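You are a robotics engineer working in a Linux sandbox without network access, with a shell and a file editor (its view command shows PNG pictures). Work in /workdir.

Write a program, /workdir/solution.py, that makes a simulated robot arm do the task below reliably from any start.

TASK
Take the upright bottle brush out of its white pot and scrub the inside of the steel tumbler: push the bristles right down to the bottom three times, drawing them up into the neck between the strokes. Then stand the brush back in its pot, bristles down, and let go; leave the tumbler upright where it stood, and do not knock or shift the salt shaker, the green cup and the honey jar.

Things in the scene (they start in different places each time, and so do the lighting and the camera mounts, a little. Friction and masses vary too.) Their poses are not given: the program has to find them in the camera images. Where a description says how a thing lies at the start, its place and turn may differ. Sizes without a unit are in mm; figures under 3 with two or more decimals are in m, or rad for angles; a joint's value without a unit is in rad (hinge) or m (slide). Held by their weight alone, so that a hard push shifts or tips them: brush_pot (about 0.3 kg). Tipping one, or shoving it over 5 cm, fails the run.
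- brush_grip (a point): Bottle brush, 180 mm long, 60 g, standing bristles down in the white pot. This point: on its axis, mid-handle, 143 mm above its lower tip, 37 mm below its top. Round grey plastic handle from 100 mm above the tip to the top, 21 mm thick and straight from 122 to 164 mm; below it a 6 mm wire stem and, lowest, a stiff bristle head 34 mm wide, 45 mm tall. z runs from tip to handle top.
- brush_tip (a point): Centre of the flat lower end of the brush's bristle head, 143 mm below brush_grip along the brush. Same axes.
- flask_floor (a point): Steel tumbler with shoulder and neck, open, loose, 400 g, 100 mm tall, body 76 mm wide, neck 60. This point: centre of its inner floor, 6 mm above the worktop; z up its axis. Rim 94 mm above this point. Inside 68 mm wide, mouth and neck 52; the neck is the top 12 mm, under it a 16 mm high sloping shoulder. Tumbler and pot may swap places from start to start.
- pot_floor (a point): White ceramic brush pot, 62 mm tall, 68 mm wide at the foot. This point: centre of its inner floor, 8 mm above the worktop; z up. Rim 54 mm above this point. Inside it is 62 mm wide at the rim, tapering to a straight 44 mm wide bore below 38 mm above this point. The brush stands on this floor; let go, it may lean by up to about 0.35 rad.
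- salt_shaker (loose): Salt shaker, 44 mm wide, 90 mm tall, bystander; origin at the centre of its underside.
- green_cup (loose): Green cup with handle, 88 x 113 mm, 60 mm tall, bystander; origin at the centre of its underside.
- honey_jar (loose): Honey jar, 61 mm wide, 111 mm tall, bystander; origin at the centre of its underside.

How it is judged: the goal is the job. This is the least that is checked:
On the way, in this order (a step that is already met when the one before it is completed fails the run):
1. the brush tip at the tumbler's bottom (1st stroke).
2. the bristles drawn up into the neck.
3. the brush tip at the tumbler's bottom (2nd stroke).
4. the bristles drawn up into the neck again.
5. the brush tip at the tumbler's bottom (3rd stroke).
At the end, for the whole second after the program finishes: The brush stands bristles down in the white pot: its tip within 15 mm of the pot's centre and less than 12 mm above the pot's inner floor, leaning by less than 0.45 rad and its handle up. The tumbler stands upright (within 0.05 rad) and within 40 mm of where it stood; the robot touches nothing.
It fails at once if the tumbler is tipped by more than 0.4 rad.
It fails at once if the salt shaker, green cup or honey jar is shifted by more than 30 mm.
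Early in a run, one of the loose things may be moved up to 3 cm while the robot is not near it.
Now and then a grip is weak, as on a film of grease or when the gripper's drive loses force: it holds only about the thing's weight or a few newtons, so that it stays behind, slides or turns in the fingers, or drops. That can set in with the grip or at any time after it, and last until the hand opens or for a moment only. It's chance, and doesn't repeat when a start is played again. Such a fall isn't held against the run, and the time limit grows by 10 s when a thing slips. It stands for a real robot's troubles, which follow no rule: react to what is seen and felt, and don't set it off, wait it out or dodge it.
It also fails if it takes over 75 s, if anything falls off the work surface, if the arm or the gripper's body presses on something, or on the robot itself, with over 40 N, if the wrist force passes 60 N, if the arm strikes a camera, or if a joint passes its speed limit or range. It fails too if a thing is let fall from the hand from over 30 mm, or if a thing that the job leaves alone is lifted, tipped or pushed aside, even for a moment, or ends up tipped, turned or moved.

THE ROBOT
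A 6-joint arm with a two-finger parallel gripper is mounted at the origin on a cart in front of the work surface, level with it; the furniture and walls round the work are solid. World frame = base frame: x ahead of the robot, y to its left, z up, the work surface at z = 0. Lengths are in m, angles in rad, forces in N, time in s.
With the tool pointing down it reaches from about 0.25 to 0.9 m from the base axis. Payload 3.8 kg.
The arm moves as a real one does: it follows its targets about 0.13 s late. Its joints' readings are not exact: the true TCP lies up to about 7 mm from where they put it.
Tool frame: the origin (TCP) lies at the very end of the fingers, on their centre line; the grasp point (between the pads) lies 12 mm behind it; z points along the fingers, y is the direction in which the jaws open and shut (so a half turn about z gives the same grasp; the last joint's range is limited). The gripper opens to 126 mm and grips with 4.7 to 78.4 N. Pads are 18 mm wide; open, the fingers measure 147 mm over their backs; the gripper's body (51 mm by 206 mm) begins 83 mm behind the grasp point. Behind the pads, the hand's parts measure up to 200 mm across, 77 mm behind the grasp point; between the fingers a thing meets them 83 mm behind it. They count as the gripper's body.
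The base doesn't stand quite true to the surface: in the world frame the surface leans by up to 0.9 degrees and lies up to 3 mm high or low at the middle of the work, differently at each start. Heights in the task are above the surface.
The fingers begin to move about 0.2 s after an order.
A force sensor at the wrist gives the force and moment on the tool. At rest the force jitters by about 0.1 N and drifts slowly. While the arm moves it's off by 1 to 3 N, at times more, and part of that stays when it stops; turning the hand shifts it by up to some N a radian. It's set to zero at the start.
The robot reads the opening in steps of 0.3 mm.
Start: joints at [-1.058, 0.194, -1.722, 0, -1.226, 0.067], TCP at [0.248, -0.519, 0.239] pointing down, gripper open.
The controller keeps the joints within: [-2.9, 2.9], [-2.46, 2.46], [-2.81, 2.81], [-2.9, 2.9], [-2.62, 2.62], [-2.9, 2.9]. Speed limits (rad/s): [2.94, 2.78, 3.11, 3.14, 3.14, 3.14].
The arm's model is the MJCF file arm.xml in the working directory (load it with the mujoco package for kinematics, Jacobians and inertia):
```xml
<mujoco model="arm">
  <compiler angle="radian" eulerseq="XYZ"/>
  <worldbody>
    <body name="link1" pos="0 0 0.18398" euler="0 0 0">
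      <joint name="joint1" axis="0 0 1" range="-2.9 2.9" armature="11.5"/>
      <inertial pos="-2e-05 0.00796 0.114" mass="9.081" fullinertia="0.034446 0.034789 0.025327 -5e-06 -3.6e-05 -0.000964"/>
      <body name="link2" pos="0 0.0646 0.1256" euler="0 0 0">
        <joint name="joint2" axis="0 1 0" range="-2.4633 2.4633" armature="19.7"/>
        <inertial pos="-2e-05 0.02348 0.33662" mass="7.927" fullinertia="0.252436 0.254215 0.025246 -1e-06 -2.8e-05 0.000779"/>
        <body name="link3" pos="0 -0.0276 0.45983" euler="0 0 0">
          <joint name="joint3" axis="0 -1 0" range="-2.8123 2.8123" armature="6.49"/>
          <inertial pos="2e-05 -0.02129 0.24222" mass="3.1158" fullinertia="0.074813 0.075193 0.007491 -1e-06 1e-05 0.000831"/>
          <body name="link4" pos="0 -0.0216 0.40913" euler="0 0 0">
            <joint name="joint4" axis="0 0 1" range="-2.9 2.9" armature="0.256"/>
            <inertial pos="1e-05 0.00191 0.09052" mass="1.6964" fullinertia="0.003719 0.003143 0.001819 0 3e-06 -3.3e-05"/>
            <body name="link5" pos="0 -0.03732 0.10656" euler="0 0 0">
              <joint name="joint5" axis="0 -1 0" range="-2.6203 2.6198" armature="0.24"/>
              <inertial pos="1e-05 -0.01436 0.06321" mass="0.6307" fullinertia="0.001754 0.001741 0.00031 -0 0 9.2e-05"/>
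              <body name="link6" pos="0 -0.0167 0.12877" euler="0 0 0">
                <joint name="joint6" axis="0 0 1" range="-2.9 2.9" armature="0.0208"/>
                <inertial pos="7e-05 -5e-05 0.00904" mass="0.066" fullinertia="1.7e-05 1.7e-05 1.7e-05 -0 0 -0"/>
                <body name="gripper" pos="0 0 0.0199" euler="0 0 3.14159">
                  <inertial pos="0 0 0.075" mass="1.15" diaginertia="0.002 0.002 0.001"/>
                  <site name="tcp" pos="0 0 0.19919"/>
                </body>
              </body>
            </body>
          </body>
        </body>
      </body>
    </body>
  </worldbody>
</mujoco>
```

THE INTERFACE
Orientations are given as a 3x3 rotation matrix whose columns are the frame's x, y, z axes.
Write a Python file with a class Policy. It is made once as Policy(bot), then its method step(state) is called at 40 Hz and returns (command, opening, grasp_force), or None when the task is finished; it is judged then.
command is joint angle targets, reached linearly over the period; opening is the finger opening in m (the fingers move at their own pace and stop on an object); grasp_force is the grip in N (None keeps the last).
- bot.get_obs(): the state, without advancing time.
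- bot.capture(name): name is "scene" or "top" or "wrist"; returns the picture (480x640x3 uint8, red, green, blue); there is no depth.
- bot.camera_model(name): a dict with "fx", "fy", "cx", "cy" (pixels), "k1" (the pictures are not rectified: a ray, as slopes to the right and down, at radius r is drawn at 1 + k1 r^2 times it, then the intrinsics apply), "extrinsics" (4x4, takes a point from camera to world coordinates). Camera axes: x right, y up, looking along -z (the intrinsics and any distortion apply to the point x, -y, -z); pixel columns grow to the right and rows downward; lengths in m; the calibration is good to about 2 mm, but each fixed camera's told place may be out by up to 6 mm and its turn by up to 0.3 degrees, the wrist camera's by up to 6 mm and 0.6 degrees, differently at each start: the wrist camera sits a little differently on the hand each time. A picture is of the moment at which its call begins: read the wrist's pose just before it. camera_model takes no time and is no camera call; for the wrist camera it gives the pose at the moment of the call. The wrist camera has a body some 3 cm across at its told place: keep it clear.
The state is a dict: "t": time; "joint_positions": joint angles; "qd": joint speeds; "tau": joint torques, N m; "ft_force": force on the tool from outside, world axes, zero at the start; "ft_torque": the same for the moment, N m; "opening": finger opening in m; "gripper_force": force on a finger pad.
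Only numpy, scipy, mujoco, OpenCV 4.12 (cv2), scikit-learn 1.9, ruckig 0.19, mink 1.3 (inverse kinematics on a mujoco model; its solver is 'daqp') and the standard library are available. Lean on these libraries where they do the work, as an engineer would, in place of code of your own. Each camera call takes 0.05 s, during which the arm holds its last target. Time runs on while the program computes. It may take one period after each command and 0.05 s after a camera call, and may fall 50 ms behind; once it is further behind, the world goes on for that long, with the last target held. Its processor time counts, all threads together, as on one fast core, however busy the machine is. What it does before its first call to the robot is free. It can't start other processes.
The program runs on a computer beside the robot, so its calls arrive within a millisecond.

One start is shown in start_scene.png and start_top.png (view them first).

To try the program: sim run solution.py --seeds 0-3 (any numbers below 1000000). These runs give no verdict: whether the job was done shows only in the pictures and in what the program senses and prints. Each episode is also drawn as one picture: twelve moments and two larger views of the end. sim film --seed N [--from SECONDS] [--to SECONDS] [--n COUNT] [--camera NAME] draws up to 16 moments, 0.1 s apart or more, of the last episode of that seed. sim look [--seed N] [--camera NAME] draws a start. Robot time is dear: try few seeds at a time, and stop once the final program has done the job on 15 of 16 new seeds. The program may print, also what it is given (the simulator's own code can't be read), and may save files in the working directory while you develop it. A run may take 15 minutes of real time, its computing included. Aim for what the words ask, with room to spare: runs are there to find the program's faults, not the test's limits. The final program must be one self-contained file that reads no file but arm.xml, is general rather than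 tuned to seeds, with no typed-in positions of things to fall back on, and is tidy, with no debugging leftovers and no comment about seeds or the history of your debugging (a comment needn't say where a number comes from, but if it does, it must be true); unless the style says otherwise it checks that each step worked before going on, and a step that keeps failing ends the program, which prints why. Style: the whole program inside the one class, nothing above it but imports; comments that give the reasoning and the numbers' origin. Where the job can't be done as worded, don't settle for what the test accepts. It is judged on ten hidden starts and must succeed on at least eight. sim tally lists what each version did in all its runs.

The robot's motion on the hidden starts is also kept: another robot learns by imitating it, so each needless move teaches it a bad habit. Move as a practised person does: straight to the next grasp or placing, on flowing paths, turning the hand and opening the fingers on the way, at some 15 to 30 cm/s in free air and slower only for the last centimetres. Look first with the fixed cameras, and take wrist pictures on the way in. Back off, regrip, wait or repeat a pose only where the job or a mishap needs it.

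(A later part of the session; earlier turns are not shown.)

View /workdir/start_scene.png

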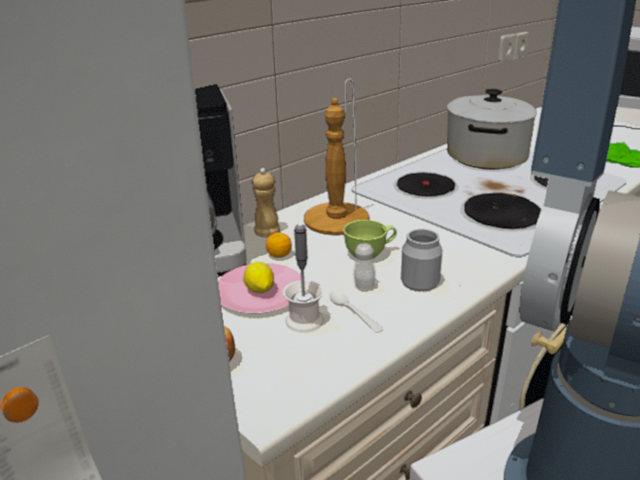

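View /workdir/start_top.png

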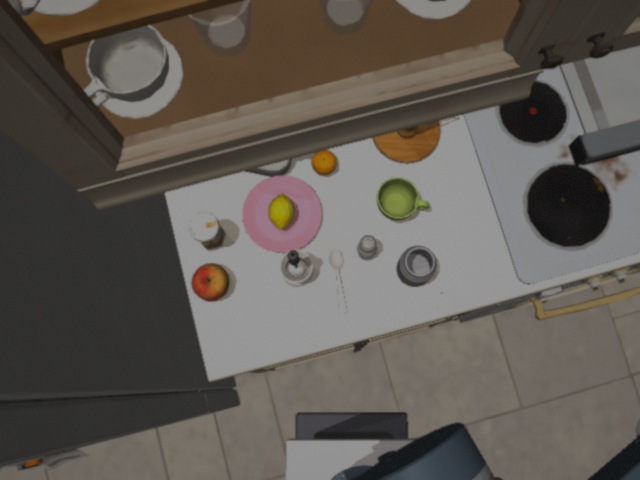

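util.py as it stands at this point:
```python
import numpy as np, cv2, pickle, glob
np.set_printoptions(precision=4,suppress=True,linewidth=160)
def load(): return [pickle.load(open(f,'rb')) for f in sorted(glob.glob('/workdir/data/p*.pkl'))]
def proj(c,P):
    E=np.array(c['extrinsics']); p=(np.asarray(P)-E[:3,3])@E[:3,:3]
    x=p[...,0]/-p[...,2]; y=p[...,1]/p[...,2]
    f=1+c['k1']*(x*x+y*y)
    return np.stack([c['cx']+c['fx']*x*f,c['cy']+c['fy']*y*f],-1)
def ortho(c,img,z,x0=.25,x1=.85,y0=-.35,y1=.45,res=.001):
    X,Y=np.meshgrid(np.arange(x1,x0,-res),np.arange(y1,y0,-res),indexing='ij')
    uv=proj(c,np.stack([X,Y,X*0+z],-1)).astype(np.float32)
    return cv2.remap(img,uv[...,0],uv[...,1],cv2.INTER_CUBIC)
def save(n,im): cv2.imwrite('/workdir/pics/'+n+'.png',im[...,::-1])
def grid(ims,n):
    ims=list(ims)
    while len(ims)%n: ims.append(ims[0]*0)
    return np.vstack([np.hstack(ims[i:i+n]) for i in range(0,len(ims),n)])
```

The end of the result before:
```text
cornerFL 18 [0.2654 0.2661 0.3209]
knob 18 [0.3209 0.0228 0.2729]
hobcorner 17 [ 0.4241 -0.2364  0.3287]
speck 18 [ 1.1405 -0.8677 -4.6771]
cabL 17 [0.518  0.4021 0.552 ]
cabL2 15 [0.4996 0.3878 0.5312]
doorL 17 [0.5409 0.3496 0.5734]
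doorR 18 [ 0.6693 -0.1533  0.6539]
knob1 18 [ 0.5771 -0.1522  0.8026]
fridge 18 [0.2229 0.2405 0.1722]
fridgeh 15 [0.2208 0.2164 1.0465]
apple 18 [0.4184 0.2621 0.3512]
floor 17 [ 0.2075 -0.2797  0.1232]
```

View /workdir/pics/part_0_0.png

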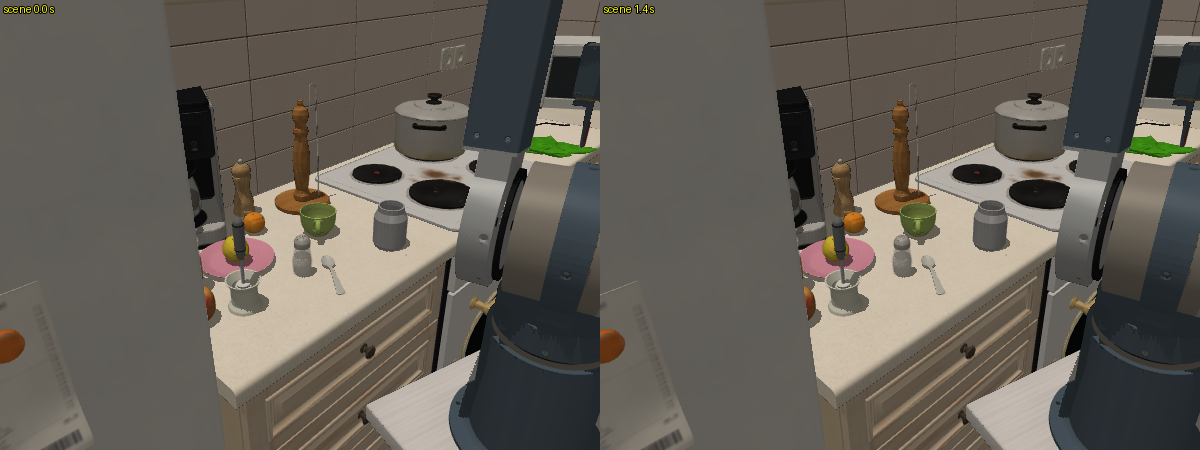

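```bash
cd /workdir; cat > probe2.py <<'E'
import numpy as np, pickle, mujoco
from scipy.spatial.transform import Rotation as Rot, Slerp
class Policy:
    def __init__(s,bot):
        s.bot=bot; s.m=mujoco.MjModel.from_xml_path('arm.xml'); s.d=mujoco.MjData(s.m); s.g=s.run(); s.out=[]
    def fk(s,q):
        s.d.qpos[:]=q; mujoco.mj_kinematics(s.m,s.d); mujoco.mj_comPos(s.m,s.d)
        return s.d.site_xpos[0].copy(), s.d.site_xmat[0].reshape(3,3).copy()
    def ik(s,p,R,q):
        q=q.copy();J=np.zeros((6,6))
        for _ in range(100):
            a,B=s.fk(q); e=np.r_[p-a,Rot.from_matrix(R@B.T).as_rotvec()]
            if np.abs(e).max()<1e-6:break
            mujoco.mj_jacSite(s.m,s.d,J[:3],J[3:],0)
            dq=np.linalg.solve(J.T@J+1e-4*np.eye(6),J.T@e); q+=dq/max(1,np.abs(dq).max()/.2)
        return q
    def goals(s,q):
        for w,az,el in (((.05,-.45,.5),.8,-.15),((.05,-.5,.35),.85,.15),((.0,-.42,.62),.6,-.1)):
            z=np.array([np.cos(az)*np.cos(el),np.sin(az)*np.cos(el),np.sin(el)]); y=np.cross(z,[0,0,1]);y/=np.linalg.norm(y)
            R=np.c_[np.cross(y,z),y,z]; q=s.ik(np.array(w)+.348*z,R,q); yield q
    def run(s):
        q=np.array(s.st['joint_positions'])
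        s.out.append((s.bot.camera_model('top'),s.bot.capture('top')))
        for g in s.goals(q):
            n=int(40*max(1,np.abs(g-q).max()*1.2))
            for i in range(n+16):
                u=min(1,i/n); yield q+(g-q)*(u*u*(3-2*u)),.126,None
            q=g; s.out.append((s.bot.camera_model('wrist'),s.bot.capture('wrist')))
        pickle.dump(s.out,open('/workdir/data/cab.pkl','wb'))
    def step(s,st):
        s.st=st; return next(s.g,None)
E
python -c "
from probe2 import *
np.set_printoptions(precision=2,suppress=True)
p=Policy(None);q=np.array([-1.058, 0.194, -1.722, 0, -1.226, 0.067])
for g in p.goals(q):
    print(g,[p.fk(q+(g-q)*u)[0] for u in (.3,.6,1)]);q=g
"
```

```text
[-1.44  0.02 -2.    1.09 -2.08 -2.2 ] [array([ 0.24, -0.38,  0.24]), array([ 0.27, -0.28,  0.3 ]), array([ 0.29, -0.2 ,  0.45])]
[-1.46  0.36 -1.97  1.13 -2.19 -2.42] [array([ 0.29, -0.21,  0.44]), array([ 0.28, -0.23,  0.42]), array([ 0.28, -0.24,  0.4 ])]
[-1.58 -0.17 -1.92  1.33 -2.14 -1.85] [array([ 0.28, -0.25,  0.46]), array([ 0.28, -0.25,  0.51]), array([ 0.29, -0.22,  0.59])]
```

```bash
cd /workdir; sim run probe2.py --seeds 0; python -c "
from util import *
o=pickle.load(open('data/cab.pkl','rb'))
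save('a',cv2.resize((255*(grid([i for c,i in o],2)/255.)**.6).astype(np.uint8),None,fx=1.5,fy=1.5))"; ls pics
```

View /workdir/pics/a.png

```text
seed 0: ran (7.4 s)
  peaks (forces smoothed over 0.04 s; joint_speed as a share of its limit): {'wrist_N': 1.43, 'joint_speed': 0.4}
seed 0 drawn, picture: /workdir/pics/film_19_0.png
1 run
a.png
b.png
film_19_0.png
look_1.png
look_2.png
look_3.png
look_4.png
part_0_0.png
```

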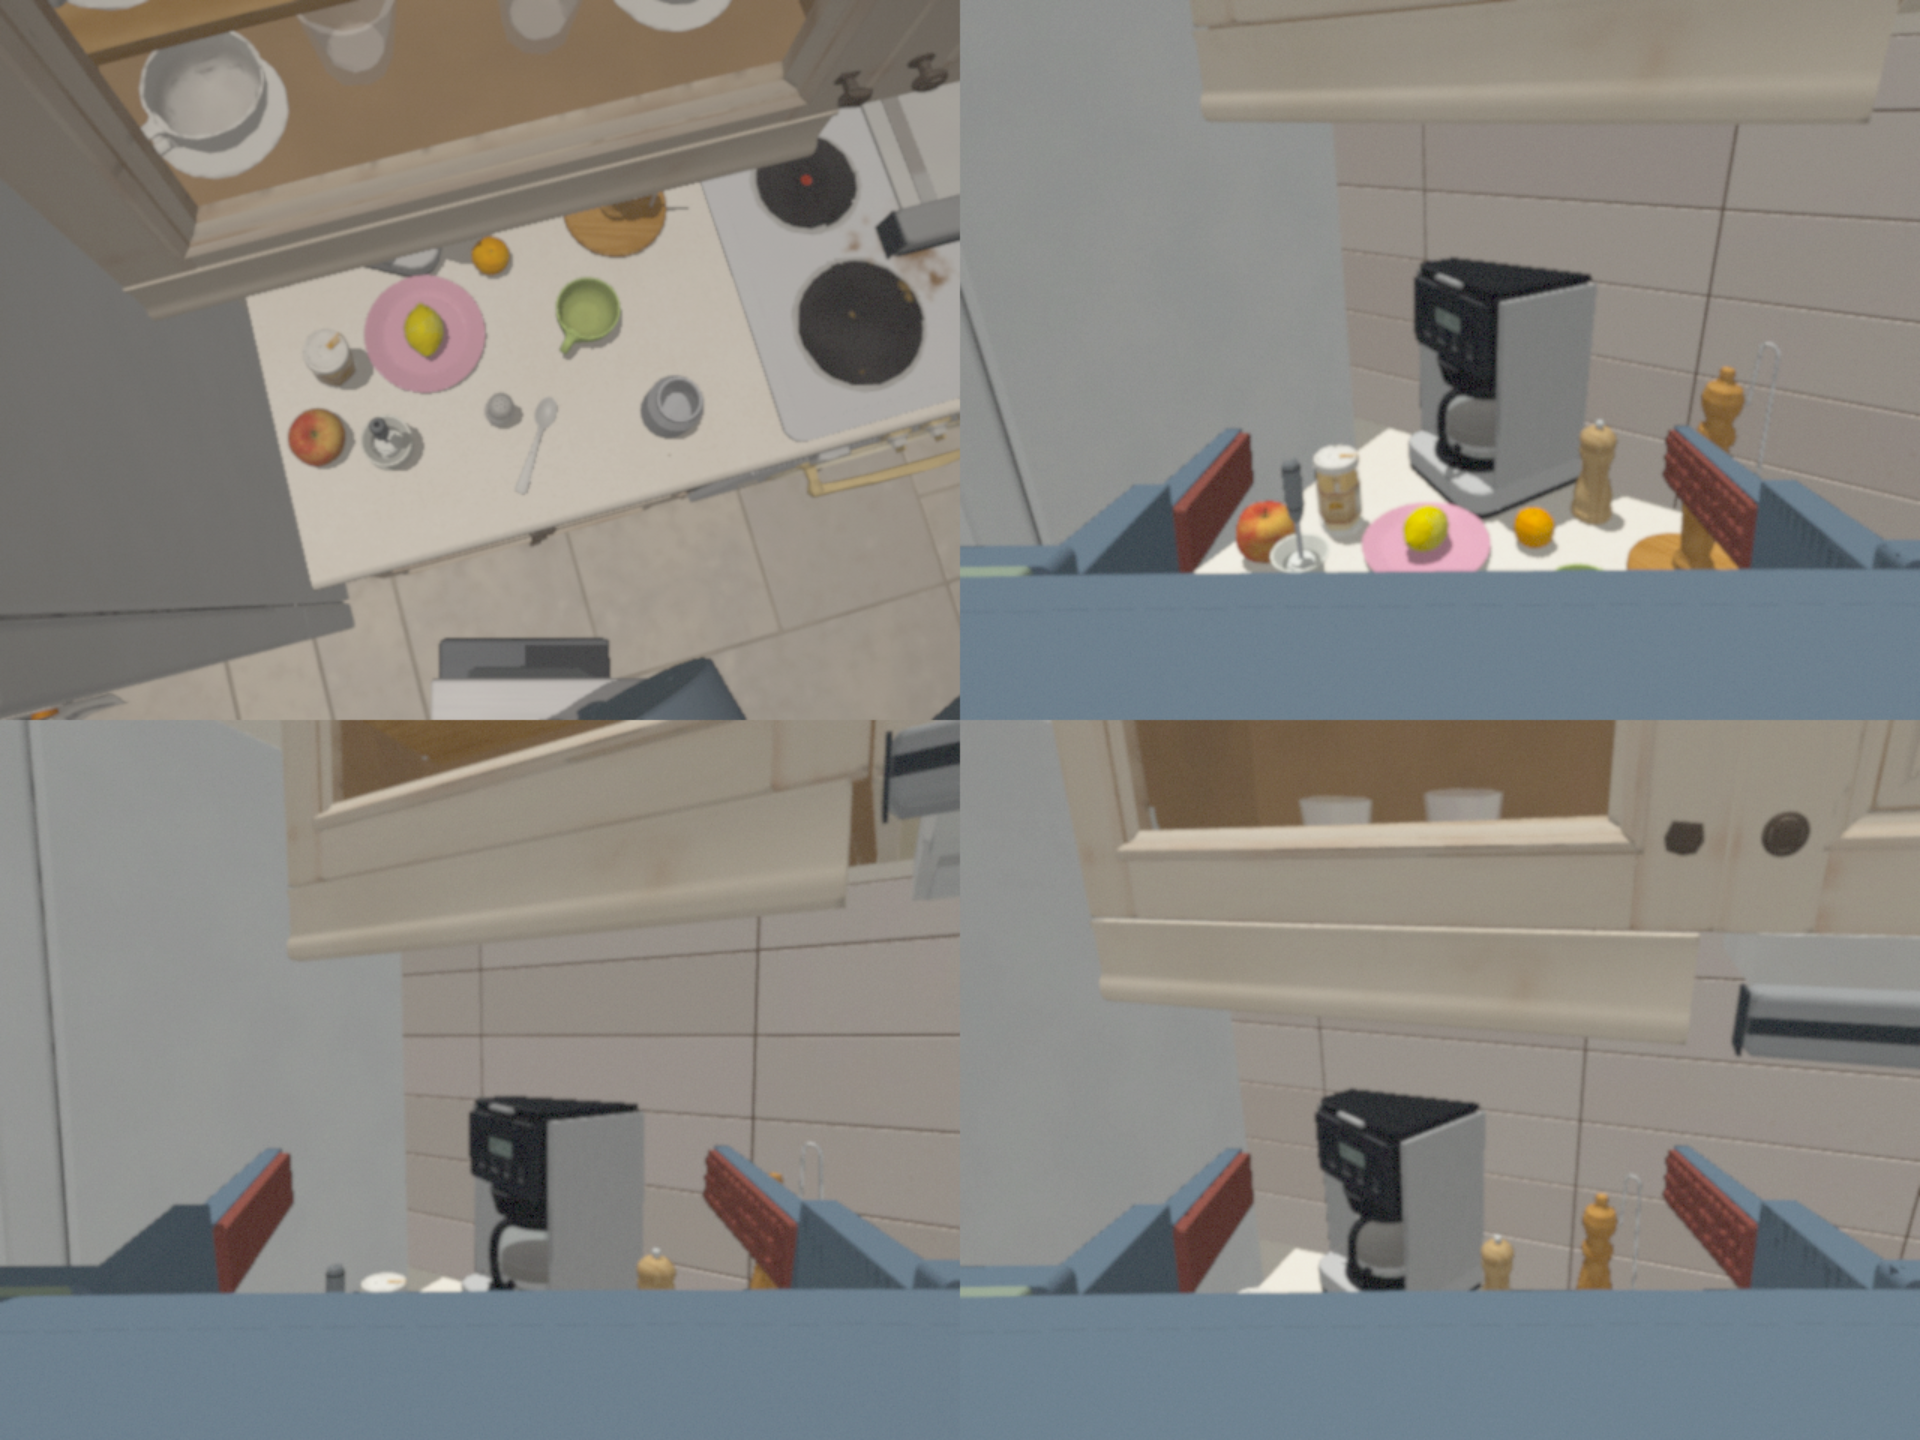

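```bash
cd /workdir; cat > cab.py <<'E'
from util import *
from scipy.optimize import least_squares
o=pickle.load(open('data/cab.pkl','rb'))
P={'railL':[(0,150,316),(1,1203,118),(2,290,957),(3,1102,995)],'railR':[(0,815,155),(1,1870,120),(2,845,906),(3,1685,1040)],
'hoodbot':[(0,888,256),(2,884,821),(3,1737,1053)],'hoodtop':[(0,878,230),(2,888,733),(3,1743,986)],'knob':[(0,853,93),(3,1685,838)],'knob2':[(0,928,75),(3,1786,835)],'doorL':[(0,124,290),(3,1095,920),(2,290,886)],'brush':[(0,378,426),(1,1291,463),(2,335,1268)]}
for k,v in P.items():
    r=least_squares(lambda x:np.concatenate([proj(o[i][0],x)-np.array([u%960,w%720])/1.5 for i,u,w in v]),[.6,0,.4]);print(k,r.x,np.abs(r.fun).max())
from scipy.optimize import fsolve
for u,w in [(313,587),(248,298),(790,440),(352,627),(345,600)]:
    print(fsolve(lambda x:proj(o[0][0],np.r_[x,0])-np.array([u,w])/1.5,[.5,0]))
E
python cab.py
```

View /workdir/pics/film_19_0.png

```text
railL [0.5004 0.3882 0.5312] 5.879643147024211
railR [ 0.6563 -0.2101  0.5337] 6.621523248245012
hoodbot [ 0.5524 -0.2624  0.5577] 4.61683053188267
hoodtop [ 0.5601 -0.2564  0.6025] 9.99859891472829
knob [ 0.6385 -0.1956  0.6896] 3.0403508385987834
knob2 [ 0.6552 -0.2573  0.6901] 2.988229758422108
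doorL [0.5027 0.38   0.6163] 3.3891604456496793
brush [0.464  0.2175 0.1767] 1.129072711906531
[0.2745 0.3208]
[0.6816 0.4263]
[ 0.4714 -0.3381]
[0.2215 0.2669]
[0.2573 0.277 ]
```

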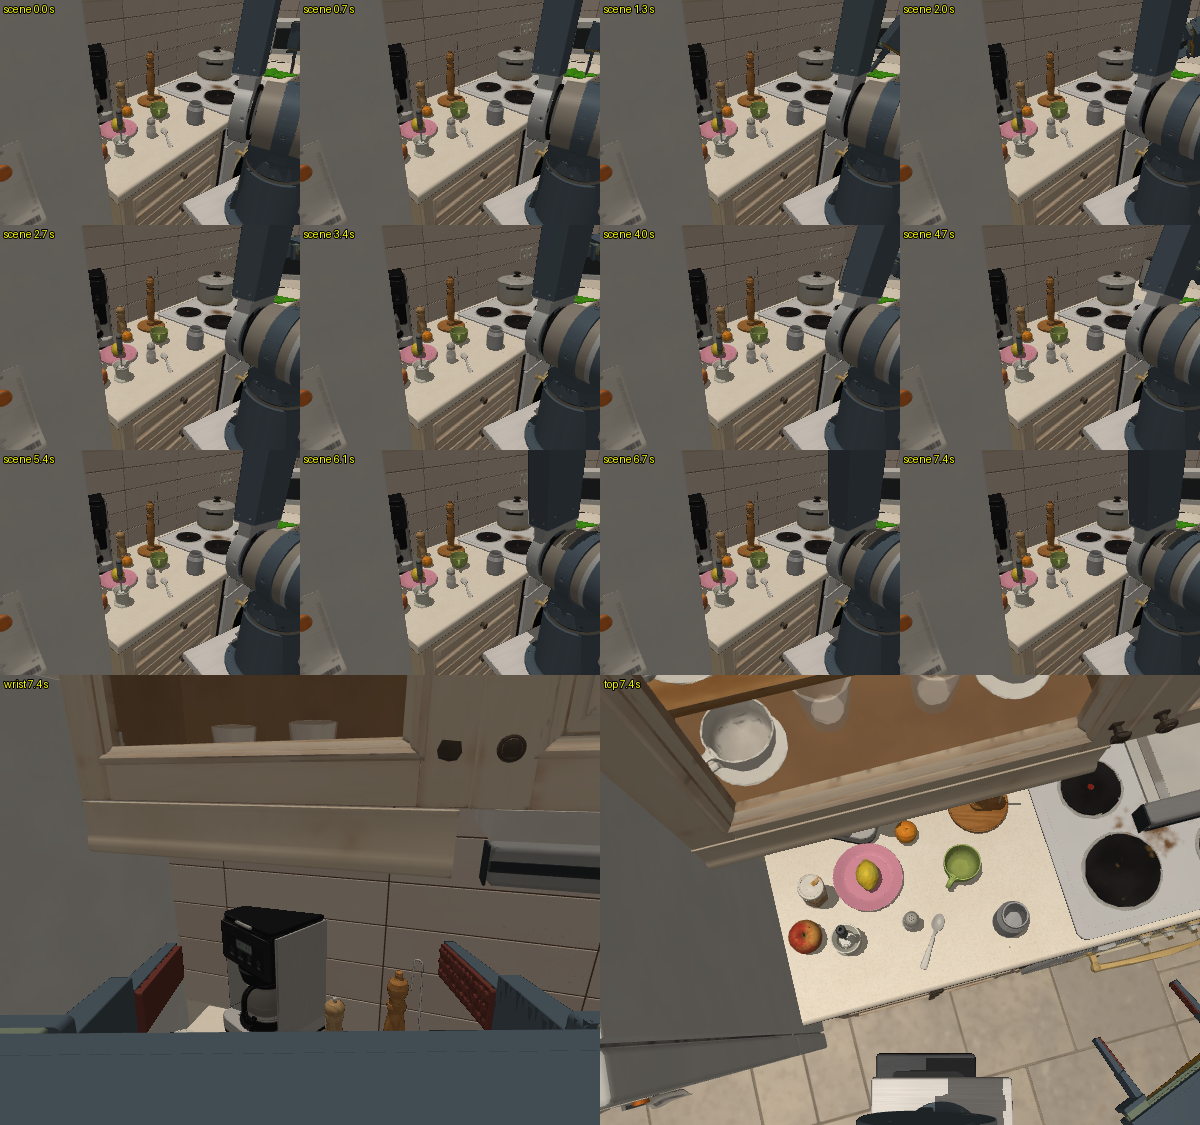

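```bash
cd /workdir; cat > post.py <<'E'
from probe2 import *
np.set_printoptions(precision=2,suppress=True,linewidth=160)
p=Policy(None);q0=np.array([-1.058, 0.194, -1.722, 0, -1.226, 0.067])
n=np.array([.9676,.2524,0]);t=np.array([-.2524,.9676,0])
def RR(psi,th):
    h=np.array([np.cos(psi),np.sin(psi),0]);u=np.array([0,0,1.])
    z=np.sin(th)*h-np.cos(th)*u;x=-np.cos(th)*h-np.sin(th)*u
    return np.c_[x,np.cross(z,x),z]
def clear(q):
    a,R=p.fk(q);X=p.d.xpos
    P=[(X[3]+(X[4]-X[3])*u,.06) for u in np.linspace(0,1,6)]+[(X[i]+(X[i+1]-X[i])*u,.055) for i in (4,5,6) for u in (0,.5,1)]
    P+=[(a-R[:,2]*k+R[:,1]*s*.085,.027) for s in(-1,1) for k in(.11,.15)]+[(a+R@[.07,0,-.18],.025)]
    r=np.array([x[1] for x in P]);P=np.array([x[0] for x in P]);d,tt,z=P@n,P@t,P[:,2]
    f=lambda *c:(np.linalg.norm(np.maximum(np.array(c),0),axis=0)-r).min()
    return np.array([f(.58-d,.53-z),f(.466-d,.55-z,tt+.39),f(.27-d,.24-tt)])
if __name__=='__main__':
  for th in (.35,.45,.55):
    for off,k in ((.6,1),(.8,1),(1.,1),(.85,.5),(1.0,.5),(1.0,0),(1.2,0)):
        Q=[];C=[]
        for d in (.41,.48,.56):
          for tt in (-.35,-.16,0,.16):
            for z in (.135,.27):
                P=n*d+t*tt+[0,0,z];az=np.arctan2(P[1],P[0])
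                q=p.ik(P,RR(k*az+off,th),np.array([az,0,-2,0,-1,2.3]));Q.append(q);C.append(clear(q))
        Q=np.array(Q);print(th,off,k,Q.min(0),Q.max(0),np.min(C,0)*100)
E
python post.py
```

```text
0.35 0.6 1 [-0.52 -0.4  -2.38  0.25 -1.07  2.23] [ 0.54  0.3  -1.71  0.33 -0.72  2.38] [ 2.82 -1.11  2.78]
0.35 0.8 1 [-0.56 -0.35 -2.33  0.31 -1.13  1.94] [ 0.49  0.33 -1.66  0.39 -0.79  2.14] [ 1.16 -2.96  4.61]
0.35 1.0 1 [-0.59 -0.3  -2.29  0.34 -1.19  1.7 ] [ 0.46  0.37 -1.6   0.42 -0.87  1.92] [-0.66 -5.2   6.46]
0.35 0.85 0.5 [-0.6  -0.37 -2.35  0.23 -1.17  1.67] [ 0.56  0.37 -1.6   0.42 -0.7   2.44] [ 2.95 -5.21  2.63]
0.35 1.0 0.5 [-0.61 -0.33 -2.32  0.28 -1.22  1.53] [ 0.52  0.4  -1.56  0.43 -0.76  2.24] [ 1.74 -5.5   3.99]
0.35 1.0 0 [-0.61 -0.37 -2.36  0.16 -1.3   1.32] [ 0.61  0.44 -1.51  0.43 -0.66  2.69] [ 3.1  -5.5   1.61]
0.35 1.2 0 [-0.6  -0.33 -2.32  0.24 -1.37  1.16] [ 0.55  0.48 -1.44  0.42 -0.72  2.39] [ 1.65 -5.5   3.38]
0.45 0.6 1 [-0.58 -0.45 -2.42  0.36 -1.03  2.03] [ 0.47  0.27 -1.77  0.49 -0.66  2.28] [ 4.41 -0.31  3.56]
0.45 0.8 1 [-0.63 -0.38 -2.36  0.42 -1.11  1.75] [ 0.41  0.32 -1.71  0.55 -0.77  2.03] [ 2.32 -2.16  5.5 ]
0.45 1.0 1 [-0.66 -0.31 -2.3   0.46 -1.19  1.52] [ 0.37  0.37 -1.64  0.56 -0.88  1.81] [ 0.01 -3.07  7.43]
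0.45 0.85 0.5 [-0.67 -0.41 -2.38  0.33 -1.16  1.52] [ 0.49  0.37 -1.64  0.56 -0.65  2.33] [ 4.58 -3.08  3.4 ]
0.45 1.0 0.5 [-0.67 -0.35 -2.34  0.4  -1.23  1.39] [ 0.44  0.41 -1.58  0.56 -0.73  2.11] [ 3.04 -3.51  4.85]
0.45 1.0 0 [-0.67 -0.43 -2.42  0.23 -1.33  1.21] [ 0.57  0.45 -1.52  0.56 -0.58  2.6 ] [ 4.99 -4.93  2.29]
0.45 1.2 0 [-0.66 -0.38 -2.37  0.35 -1.42  1.06] [ 0.48  0.51 -1.44  0.56 -0.68  2.27] [ 3.15 -5.5   4.2 ]
0.55 0.6 1 [-0.64 -0.49 -2.46  0.48 -1.01  1.81] [ 0.39  0.26 -1.83  0.68 -0.63  2.15] [6.01 1.6  4.3 ]
0.55 0.8 1 [-0.7  -0.4  -2.39  0.55 -1.11  1.54] [ 0.32  0.31 -1.75  0.71 -0.77  1.9 ] [3.51 0.14 6.35]
0.55 1.0 1 [-0.73 -0.3  -2.31  0.58 -1.21  1.34] [ 0.29  0.37 -1.67  0.7  -0.89  1.7 ] [ 0.8  -0.69  8.36]
0.55 0.85 0.5 [-0.74 -0.44 -2.42  0.46 -1.17  1.37] [ 0.42  0.37 -1.67  0.71 -0.62  2.19] [ 6.2  -0.69  4.13]
0.55 1.0 0.5 [-0.74 -0.37 -2.37  0.53 -1.25  1.26] [ 0.36  0.42 -1.6   0.71 -0.72  1.96] [ 4.38 -1.4   5.66]
0.55 1.0 0 [-0.73 -0.49 -2.47  0.33 -1.37  1.1 ] [ 0.52  0.47 -1.53  0.71 -0.52  2.5 ] [ 6.88 -2.71  2.95]
0.55 1.2 0 [-0.71 -0.42 -2.41  0.48 -1.46  0.98] [ 0.4   0.53 -1.43  0.7  -0.66  2.13] [ 4.7  -5.42  4.98]
```

```bash
cd /workdir; sed -i 's/for th in (.35,.45,.55)/for th in (.45,.52,.6)/; s/((.6,1),(.8,1),(1.,1),(.85,.5),(1.0,.5),(1.0,0),(1.2,0))/((.2,1),(.3,1),(.4,1),(.5,1),(.4,1.3),(.5,1.3),(.5,1.6))/' post.py; python post.py
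```

```text
0.45 0.2 1 [-0.43 -0.55 -2.52  0.09 -0.91  2.83] [ 0.66  0.22 -1.86  0.17 -0.48  2.93] [ 6.7   3.98 -0.04]
0.45 0.3 1 [-0.47 -0.54 -2.5   0.17 -0.93  2.6 ] [ 0.6   0.23 -1.84  0.28 -0.52  2.74] [6.29 2.9  0.8 ]
0.45 0.4 1 [-0.51 -0.51 -2.47  0.25 -0.96  2.4 ] [ 0.55  0.24 -1.82  0.37 -0.56  2.57] [5.82 1.82 1.68]
0.45 0.5 1 [-0.55 -0.48 -2.45  0.31 -0.99  2.21] [ 0.51  0.26 -1.8   0.44 -0.61  2.42] [5.3  0.74 2.61]
0.45 0.4 1.3 [-0.46 -0.49 -2.45  0.16 -0.99  2.06] [ 0.47  0.23 -1.84  0.49 -0.5   2.79] [4.8  2.81 3.17]
0.45 0.5 1.3 [-0.5  -0.46 -2.43  0.23 -1.03  1.91] [ 0.44  0.24 -1.82  0.52 -0.54  2.61] [3.81 1.72 4.14]
0.45 0.5 1.6 [-0.44 -0.43 -2.41  0.13 -1.12  1.67] [ 0.39  0.23 -1.84  0.56 -0.49  2.85] [2.09 2.71 5.69]
0.52 0.2 1 [-0.44 -0.61 -2.57  0.12 -0.85  2.74] [ 0.64  0.2  -1.92  0.25 -0.4   2.9 ] [8.1  5.2  0.27]
0.52 0.3 1 [-0.5  -0.59 -2.54  0.23 -0.88  2.48] [ 0.58  0.21 -1.89  0.4  -0.45  2.68] [7.63 4.09 1.17]
0.52 0.4 1 [-0.54 -0.56 -2.51  0.32 -0.92  2.25] [ 0.52  0.22 -1.87  0.5  -0.51  2.49] [7.09 2.99 2.11]
0.52 0.5 1 [-0.59 -0.52 -2.48  0.39 -0.96  2.05] [ 0.46  0.24 -1.84  0.58 -0.57  2.34] [6.5  1.94 3.09]
0.52 0.4 1.3 [-0.48 -0.53 -2.48  0.21 -0.97  1.9 ] [ 0.42  0.21 -1.89  0.61 -0.43  2.74] [5.96 3.99 3.68]
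0.52 0.5 1.3 [-0.53 -0.49 -2.45  0.3  -1.02  1.76] [ 0.38  0.22 -1.87  0.64 -0.49  2.54] [4.84 2.9  4.68]
0.52 0.5 1.6 [-0.46 -0.46 -2.44  0.17 -1.11  1.53] [ 0.33  0.21 -1.89  0.66 -0.41  2.81] [2.89 3.89 6.3 ]
0.6 0.2 1 [-0.46 -0.67 -2.61  0.16 -0.78  2.58] [ 0.62  0.18 -1.98  0.4  -0.31  2.86] [9.71 6.8  0.61]
0.6 0.3 1 [-0.53 -0.64 -2.58  0.3  -0.82  2.27] [ 0.54  0.19 -1.95  0.59 -0.38  2.6 ] [9.18 5.69 1.58]
0.6 0.4 1 [-0.59 -0.6  -2.54  0.41 -0.88  2.03] [ 0.47  0.21 -1.92  0.7  -0.46  2.39] [8.57 4.62 2.58]
0.6 0.5 1 [-0.64 -0.56 -2.51  0.5  -0.94  1.84] [ 0.4   0.23 -1.89  0.76 -0.54  2.22] [7.9  3.62 3.61]
0.6 0.4 1.3 [-0.51 -0.57 -2.51  0.28 -0.95  1.7 ] [ 0.36  0.19 -1.95  0.78 -0.36  2.66] [7.32 5.59 4.23]
0.6 0.5 1.3 [-0.57 -0.52 -2.48  0.4  -1.01  1.57] [ 0.33  0.21 -1.92  0.8  -0.44  2.44] [6.05 4.52 5.29]
0.6 0.5 1.6 [-0.49 -0.5  -2.47  0.24 -1.12  1.38] [ 0.28  0.19 -1.93  0.79 -0.33  2.74] [3.88 5.49 6.96]
```

```bash
cd /workdir; cat > v1.py <<'E'
from util import *
from scipy.ndimage import maximum_filter
import time
UP=np.array([0,0,1.])
TUMBLER=[[(0,0),(.035,0),(.038,.004),(.038,.072),(.030,.088)],[(.030,.088),(.030,.100),(.026,.100),(.026,.088)]]
def outline(faces,rings,base,axis,eye,step=.005):
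    e=eye-base; h=e@axis; u=e-h*axis; D=np.linalg.norm(u); u=u/D; v=np.cross(axis,u)
    P=[];T=[]
    for r0,z0,r1,z1 in faces:
        k=(r1-r0)/(z1-z0); c=(r0+k*(h-z0))/D
        if abs(c)<1:
            s=np.linspace(.1,.9,max(2,int((z1-z0)/step)))[:,None]
            for sg in(1,-1):
                w=c*u+sg*np.sqrt(1-c*c)*v; a=r0*w+z0*axis; b=r1*w+z1*axis
                P.append(a+s*(b-a));T.append(np.tile((b-a)/np.linalg.norm(b-a),(len(s),1)))
    for r,z,k in rings:
        n=max(8,int(2*np.pi*r/step)); a=(np.arange(n)+.5)*2*np.pi/n
        if k is not None: a=a[D*np.cos(a)>r+k*(h-z)]
        c,s=np.cos(a)[:,None],np.sin(a)[:,None]
        P.append(r*(c*u+s*v)+z*axis);T.append(c*v-s*u)
    return np.vstack(P)+base,np.vstack(T)
TUM=([(.038,.004,.038,.072),(.038,.072,.030,.088),(.03,.088,.03,.1)],[(.030,.1,None),(.026,.1,None),(.038,.072,-.5),(.037,.002,0)])
POT=([(.026,.014,.026,.04)],[(.034,.062,None),(.031,.062,None),(.034,.002,0)])
BR=([(.003,.055,.003,.1),(.006,.1,.0105,.122),(.0105,.122,.0105,.164),(.0105,.164,.007,.178)],[])
def edges(img,spread):
    g=cv2.GaussianBlur(np.sqrt(img.astype(np.float32)),(0,0),.8)
    gx,gy=cv2.Sobel(g,-1,1,0,scale=1/8),cv2.Sobel(g,-1,0,1,scale=1/8)
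    one=np.ones((1,3),np.float32)/3
    xx,yy,xy=[cv2.transform(a,one) for a in(gx*gx,gy*gy,gx*gy)]
    m=np.sqrt(xx+yy)+1e-6; s=m/(m+.25); c2=(xx-yy)/m/m; s2=2*xy/m/m
    out=[]
    for b in range(8):
        a=np.float32(b*np.pi/4); w=np.maximum(c2*np.cos(a)+s2*np.sin(a),0)
        out.append(cv2.GaussianBlur(s*w*w,(0,0),spread))
    return np.array(out)
def scan(c,Em,shapes,X,Y):
    eye=c['extrinsics'][:3,3]; mid=np.array([X.mean(),Y.mean(),0])
    o=[outline(*s,mid+dz*UP,UP,eye,.009) for s,dz in shapes];P=np.vstack([a for a,b in o])-mid;T=np.vstack([b for a,b in o])
    rot=np.exp(1j*(np.arctan2(eye[1]-Y,eye[0]-X)-np.arctan2(*(eye-mid)[1::-1])))[...,None]
    def pl(P):
        w=rot*(P[:,0]+1j*P[:,1])+(X+1j*Y)[...,None]
        return proj(c,np.stack([w.real,w.imag,w.real*0+P[:,2]],-1))
    a=pl(P);t=pl(P+.001*T)-a
    b=np.round(np.arctan2(t[...,0],-t[...,1])*8/np.pi).astype(int)%8
    i=np.round(a).astype(int)
    return Em[b,i[...,1].clip(0,479),i[...,0].clip(0,639)].mean(-1)
if __name__=='__main__':
    D=load();ims=[];im2=[]
    X,Y=np.meshgrid(np.arange(.3,.68,.004),np.arange(-.32,.34,.004),indexing='ij')
    for d in D:
        t0=time.time();Em={n:edges(d[n][1],.8) for n in('top','scene')};t1=time.time()
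        I={n:cv2.resize(d[n][1],None,fx=3,fy=3) for n in Em};s=''
        for shapes in([(TUM,0)],[(POT,0),(BR,.008)]):
            S={n:scan(d[n][0],Em[n],shapes,X,Y) for n in Em}
            tot=S['top']+maximum_filter(S['scene'],5)
            k=np.unravel_index(tot.argmax(),tot.shape);far=np.hypot(X-X[k],Y-Y[k])>.04
            s+=' | %.3f %.3f top %.2f tot %.2f 2nd %.2f'%(X[k],Y[k],S['top'][k],tot[k],tot[far].max())
            for n in Em:
                kk=np.unravel_index((S[n]*(np.hypot(X-X[k],Y-Y[k])<.013)).argmax(),X.shape)
                for sh,dz in shapes:
                    for p in proj(d[n][0],outline(*sh,np.array([X[kk],Y[kk],dz]),UP,d[n][0]['extrinsics'][:3,3])[0]): cv2.circle(I[n],tuple((p*3+1).round().astype(int)),1,(255,0,0),-1)
        print(s,round(t1-t0,2),round(time.time()-t1,2));ims.append(I['scene'][550:1150,600:1500]);im2.append(I['top'][570:1070,600:1500])
    save('a',grid(ims[:4]+[cv2.copyMakeBorder(i,0,100,0,0,0) for i in im2[:2]],2))
E
python v1.py
```

View /workdir/pics/a.png

```text
 | 0.460 0.216 top 0.53 tot 1.04 2nd 0.59 | 0.440 -0.032 top 0.35 tot 0.77 2nd 0.55 0.2 1.79
 | 0.512 -0.164 top 0.52 tot 1.01 2nd 0.62 | 0.468 0.220 top 0.34 tot 0.68 2nd 0.54 0.05 1.41
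 | 0.516 -0.144 top 0.36 tot 0.80 2nd 0.58 | 0.460 0.192 top 0.36 tot 0.72 2nd 0.57 0.05 1.44
 | 0.408 0.180 top 0.60 tot 1.15 2nd 0.61 | 0.516 -0.188 top 0.46 tot 0.89 2nd 0.62 0.06 1.46
 | 0.408 0.108 top 0.57 tot 1.15 2nd 0.74 | 0.448 -0.072 top 0.35 tot 0.86 2nd 0.65 0.05 1.85
 | 0.508 -0.092 top 0.56 tot 1.05 2nd 0.65 | 0.472 0.124 top 0.37 tot 0.84 2nd 0.57 0.08 2.05
 | 0.488 -0.132 top 0.53 tot 1.04 2nd 0.62 | 0.468 0.168 top 0.34 tot 0.75 2nd 0.52 0.08 1.89
 | 0.472 0.168 top 0.53 tot 1.12 2nd 0.65 | 0.464 -0.120 top 0.38 tot 0.84 2nd 0.59 0.06 1.43
 | 0.460 -0.048 top 0.56 tot 1.10 2nd 0.67 | 0.424 0.148 top 0.35 tot 0.76 2nd 0.58 0.06 1.52
 | 0.428 0.168 top 0.57 tot 1.10 2nd 0.65 | 0.516 -0.104 top 0.39 tot 0.78 2nd 0.60 0.05 1.43
 | 0.488 -0.164 top 0.54 tot 1.04 2nd 0.56 | 0.432 0.084 top 0.33 tot 0.68 2nd 0.50 0.05 1.34
 | 0.452 -0.156 top 0.51 tot 0.93 2nd 0.60 | 0.404 0.160 top 0.33 tot 0.68 2nd 0.50 0.05 1.35
 | 0.384 0.244 top 0.54 tot 1.12 2nd 0.61 | 0.540 -0.060 top 0.38 tot 0.83 2nd 0.54 0.05 1.39
 | 0.404 0.172 top 0.54 tot 1.13 2nd 0.61 | 0.492 -0.020 top 0.38 tot 0.83 2nd 0.62 0.05 1.36
 | 0.448 0.208 top 0.56 tot 1.03 2nd 0.56 | 0.564 -0.092 top 0.38 tot 0.78 2nd 0.52 0.05 1.41
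 | 0.468 -0.104 top 0.51 tot 1.01 2nd 0.56 | 0.428 0.112 top 0.29 tot 0.76 2nd 0.54 0.04 1.55
 | 0.420 0.164 top 0.54 tot 1.11 2nd 0.67 | 0.516 -0.104 top 0.38 tot 0.86 2nd 0.60 0.05 1.66
 | 0.524 -0.136 top 0.51 tot 1.05 2nd 0.63 | 0.496 0.160 top 0.36 tot 0.79 2nd 0.52 0.05 1.59
```

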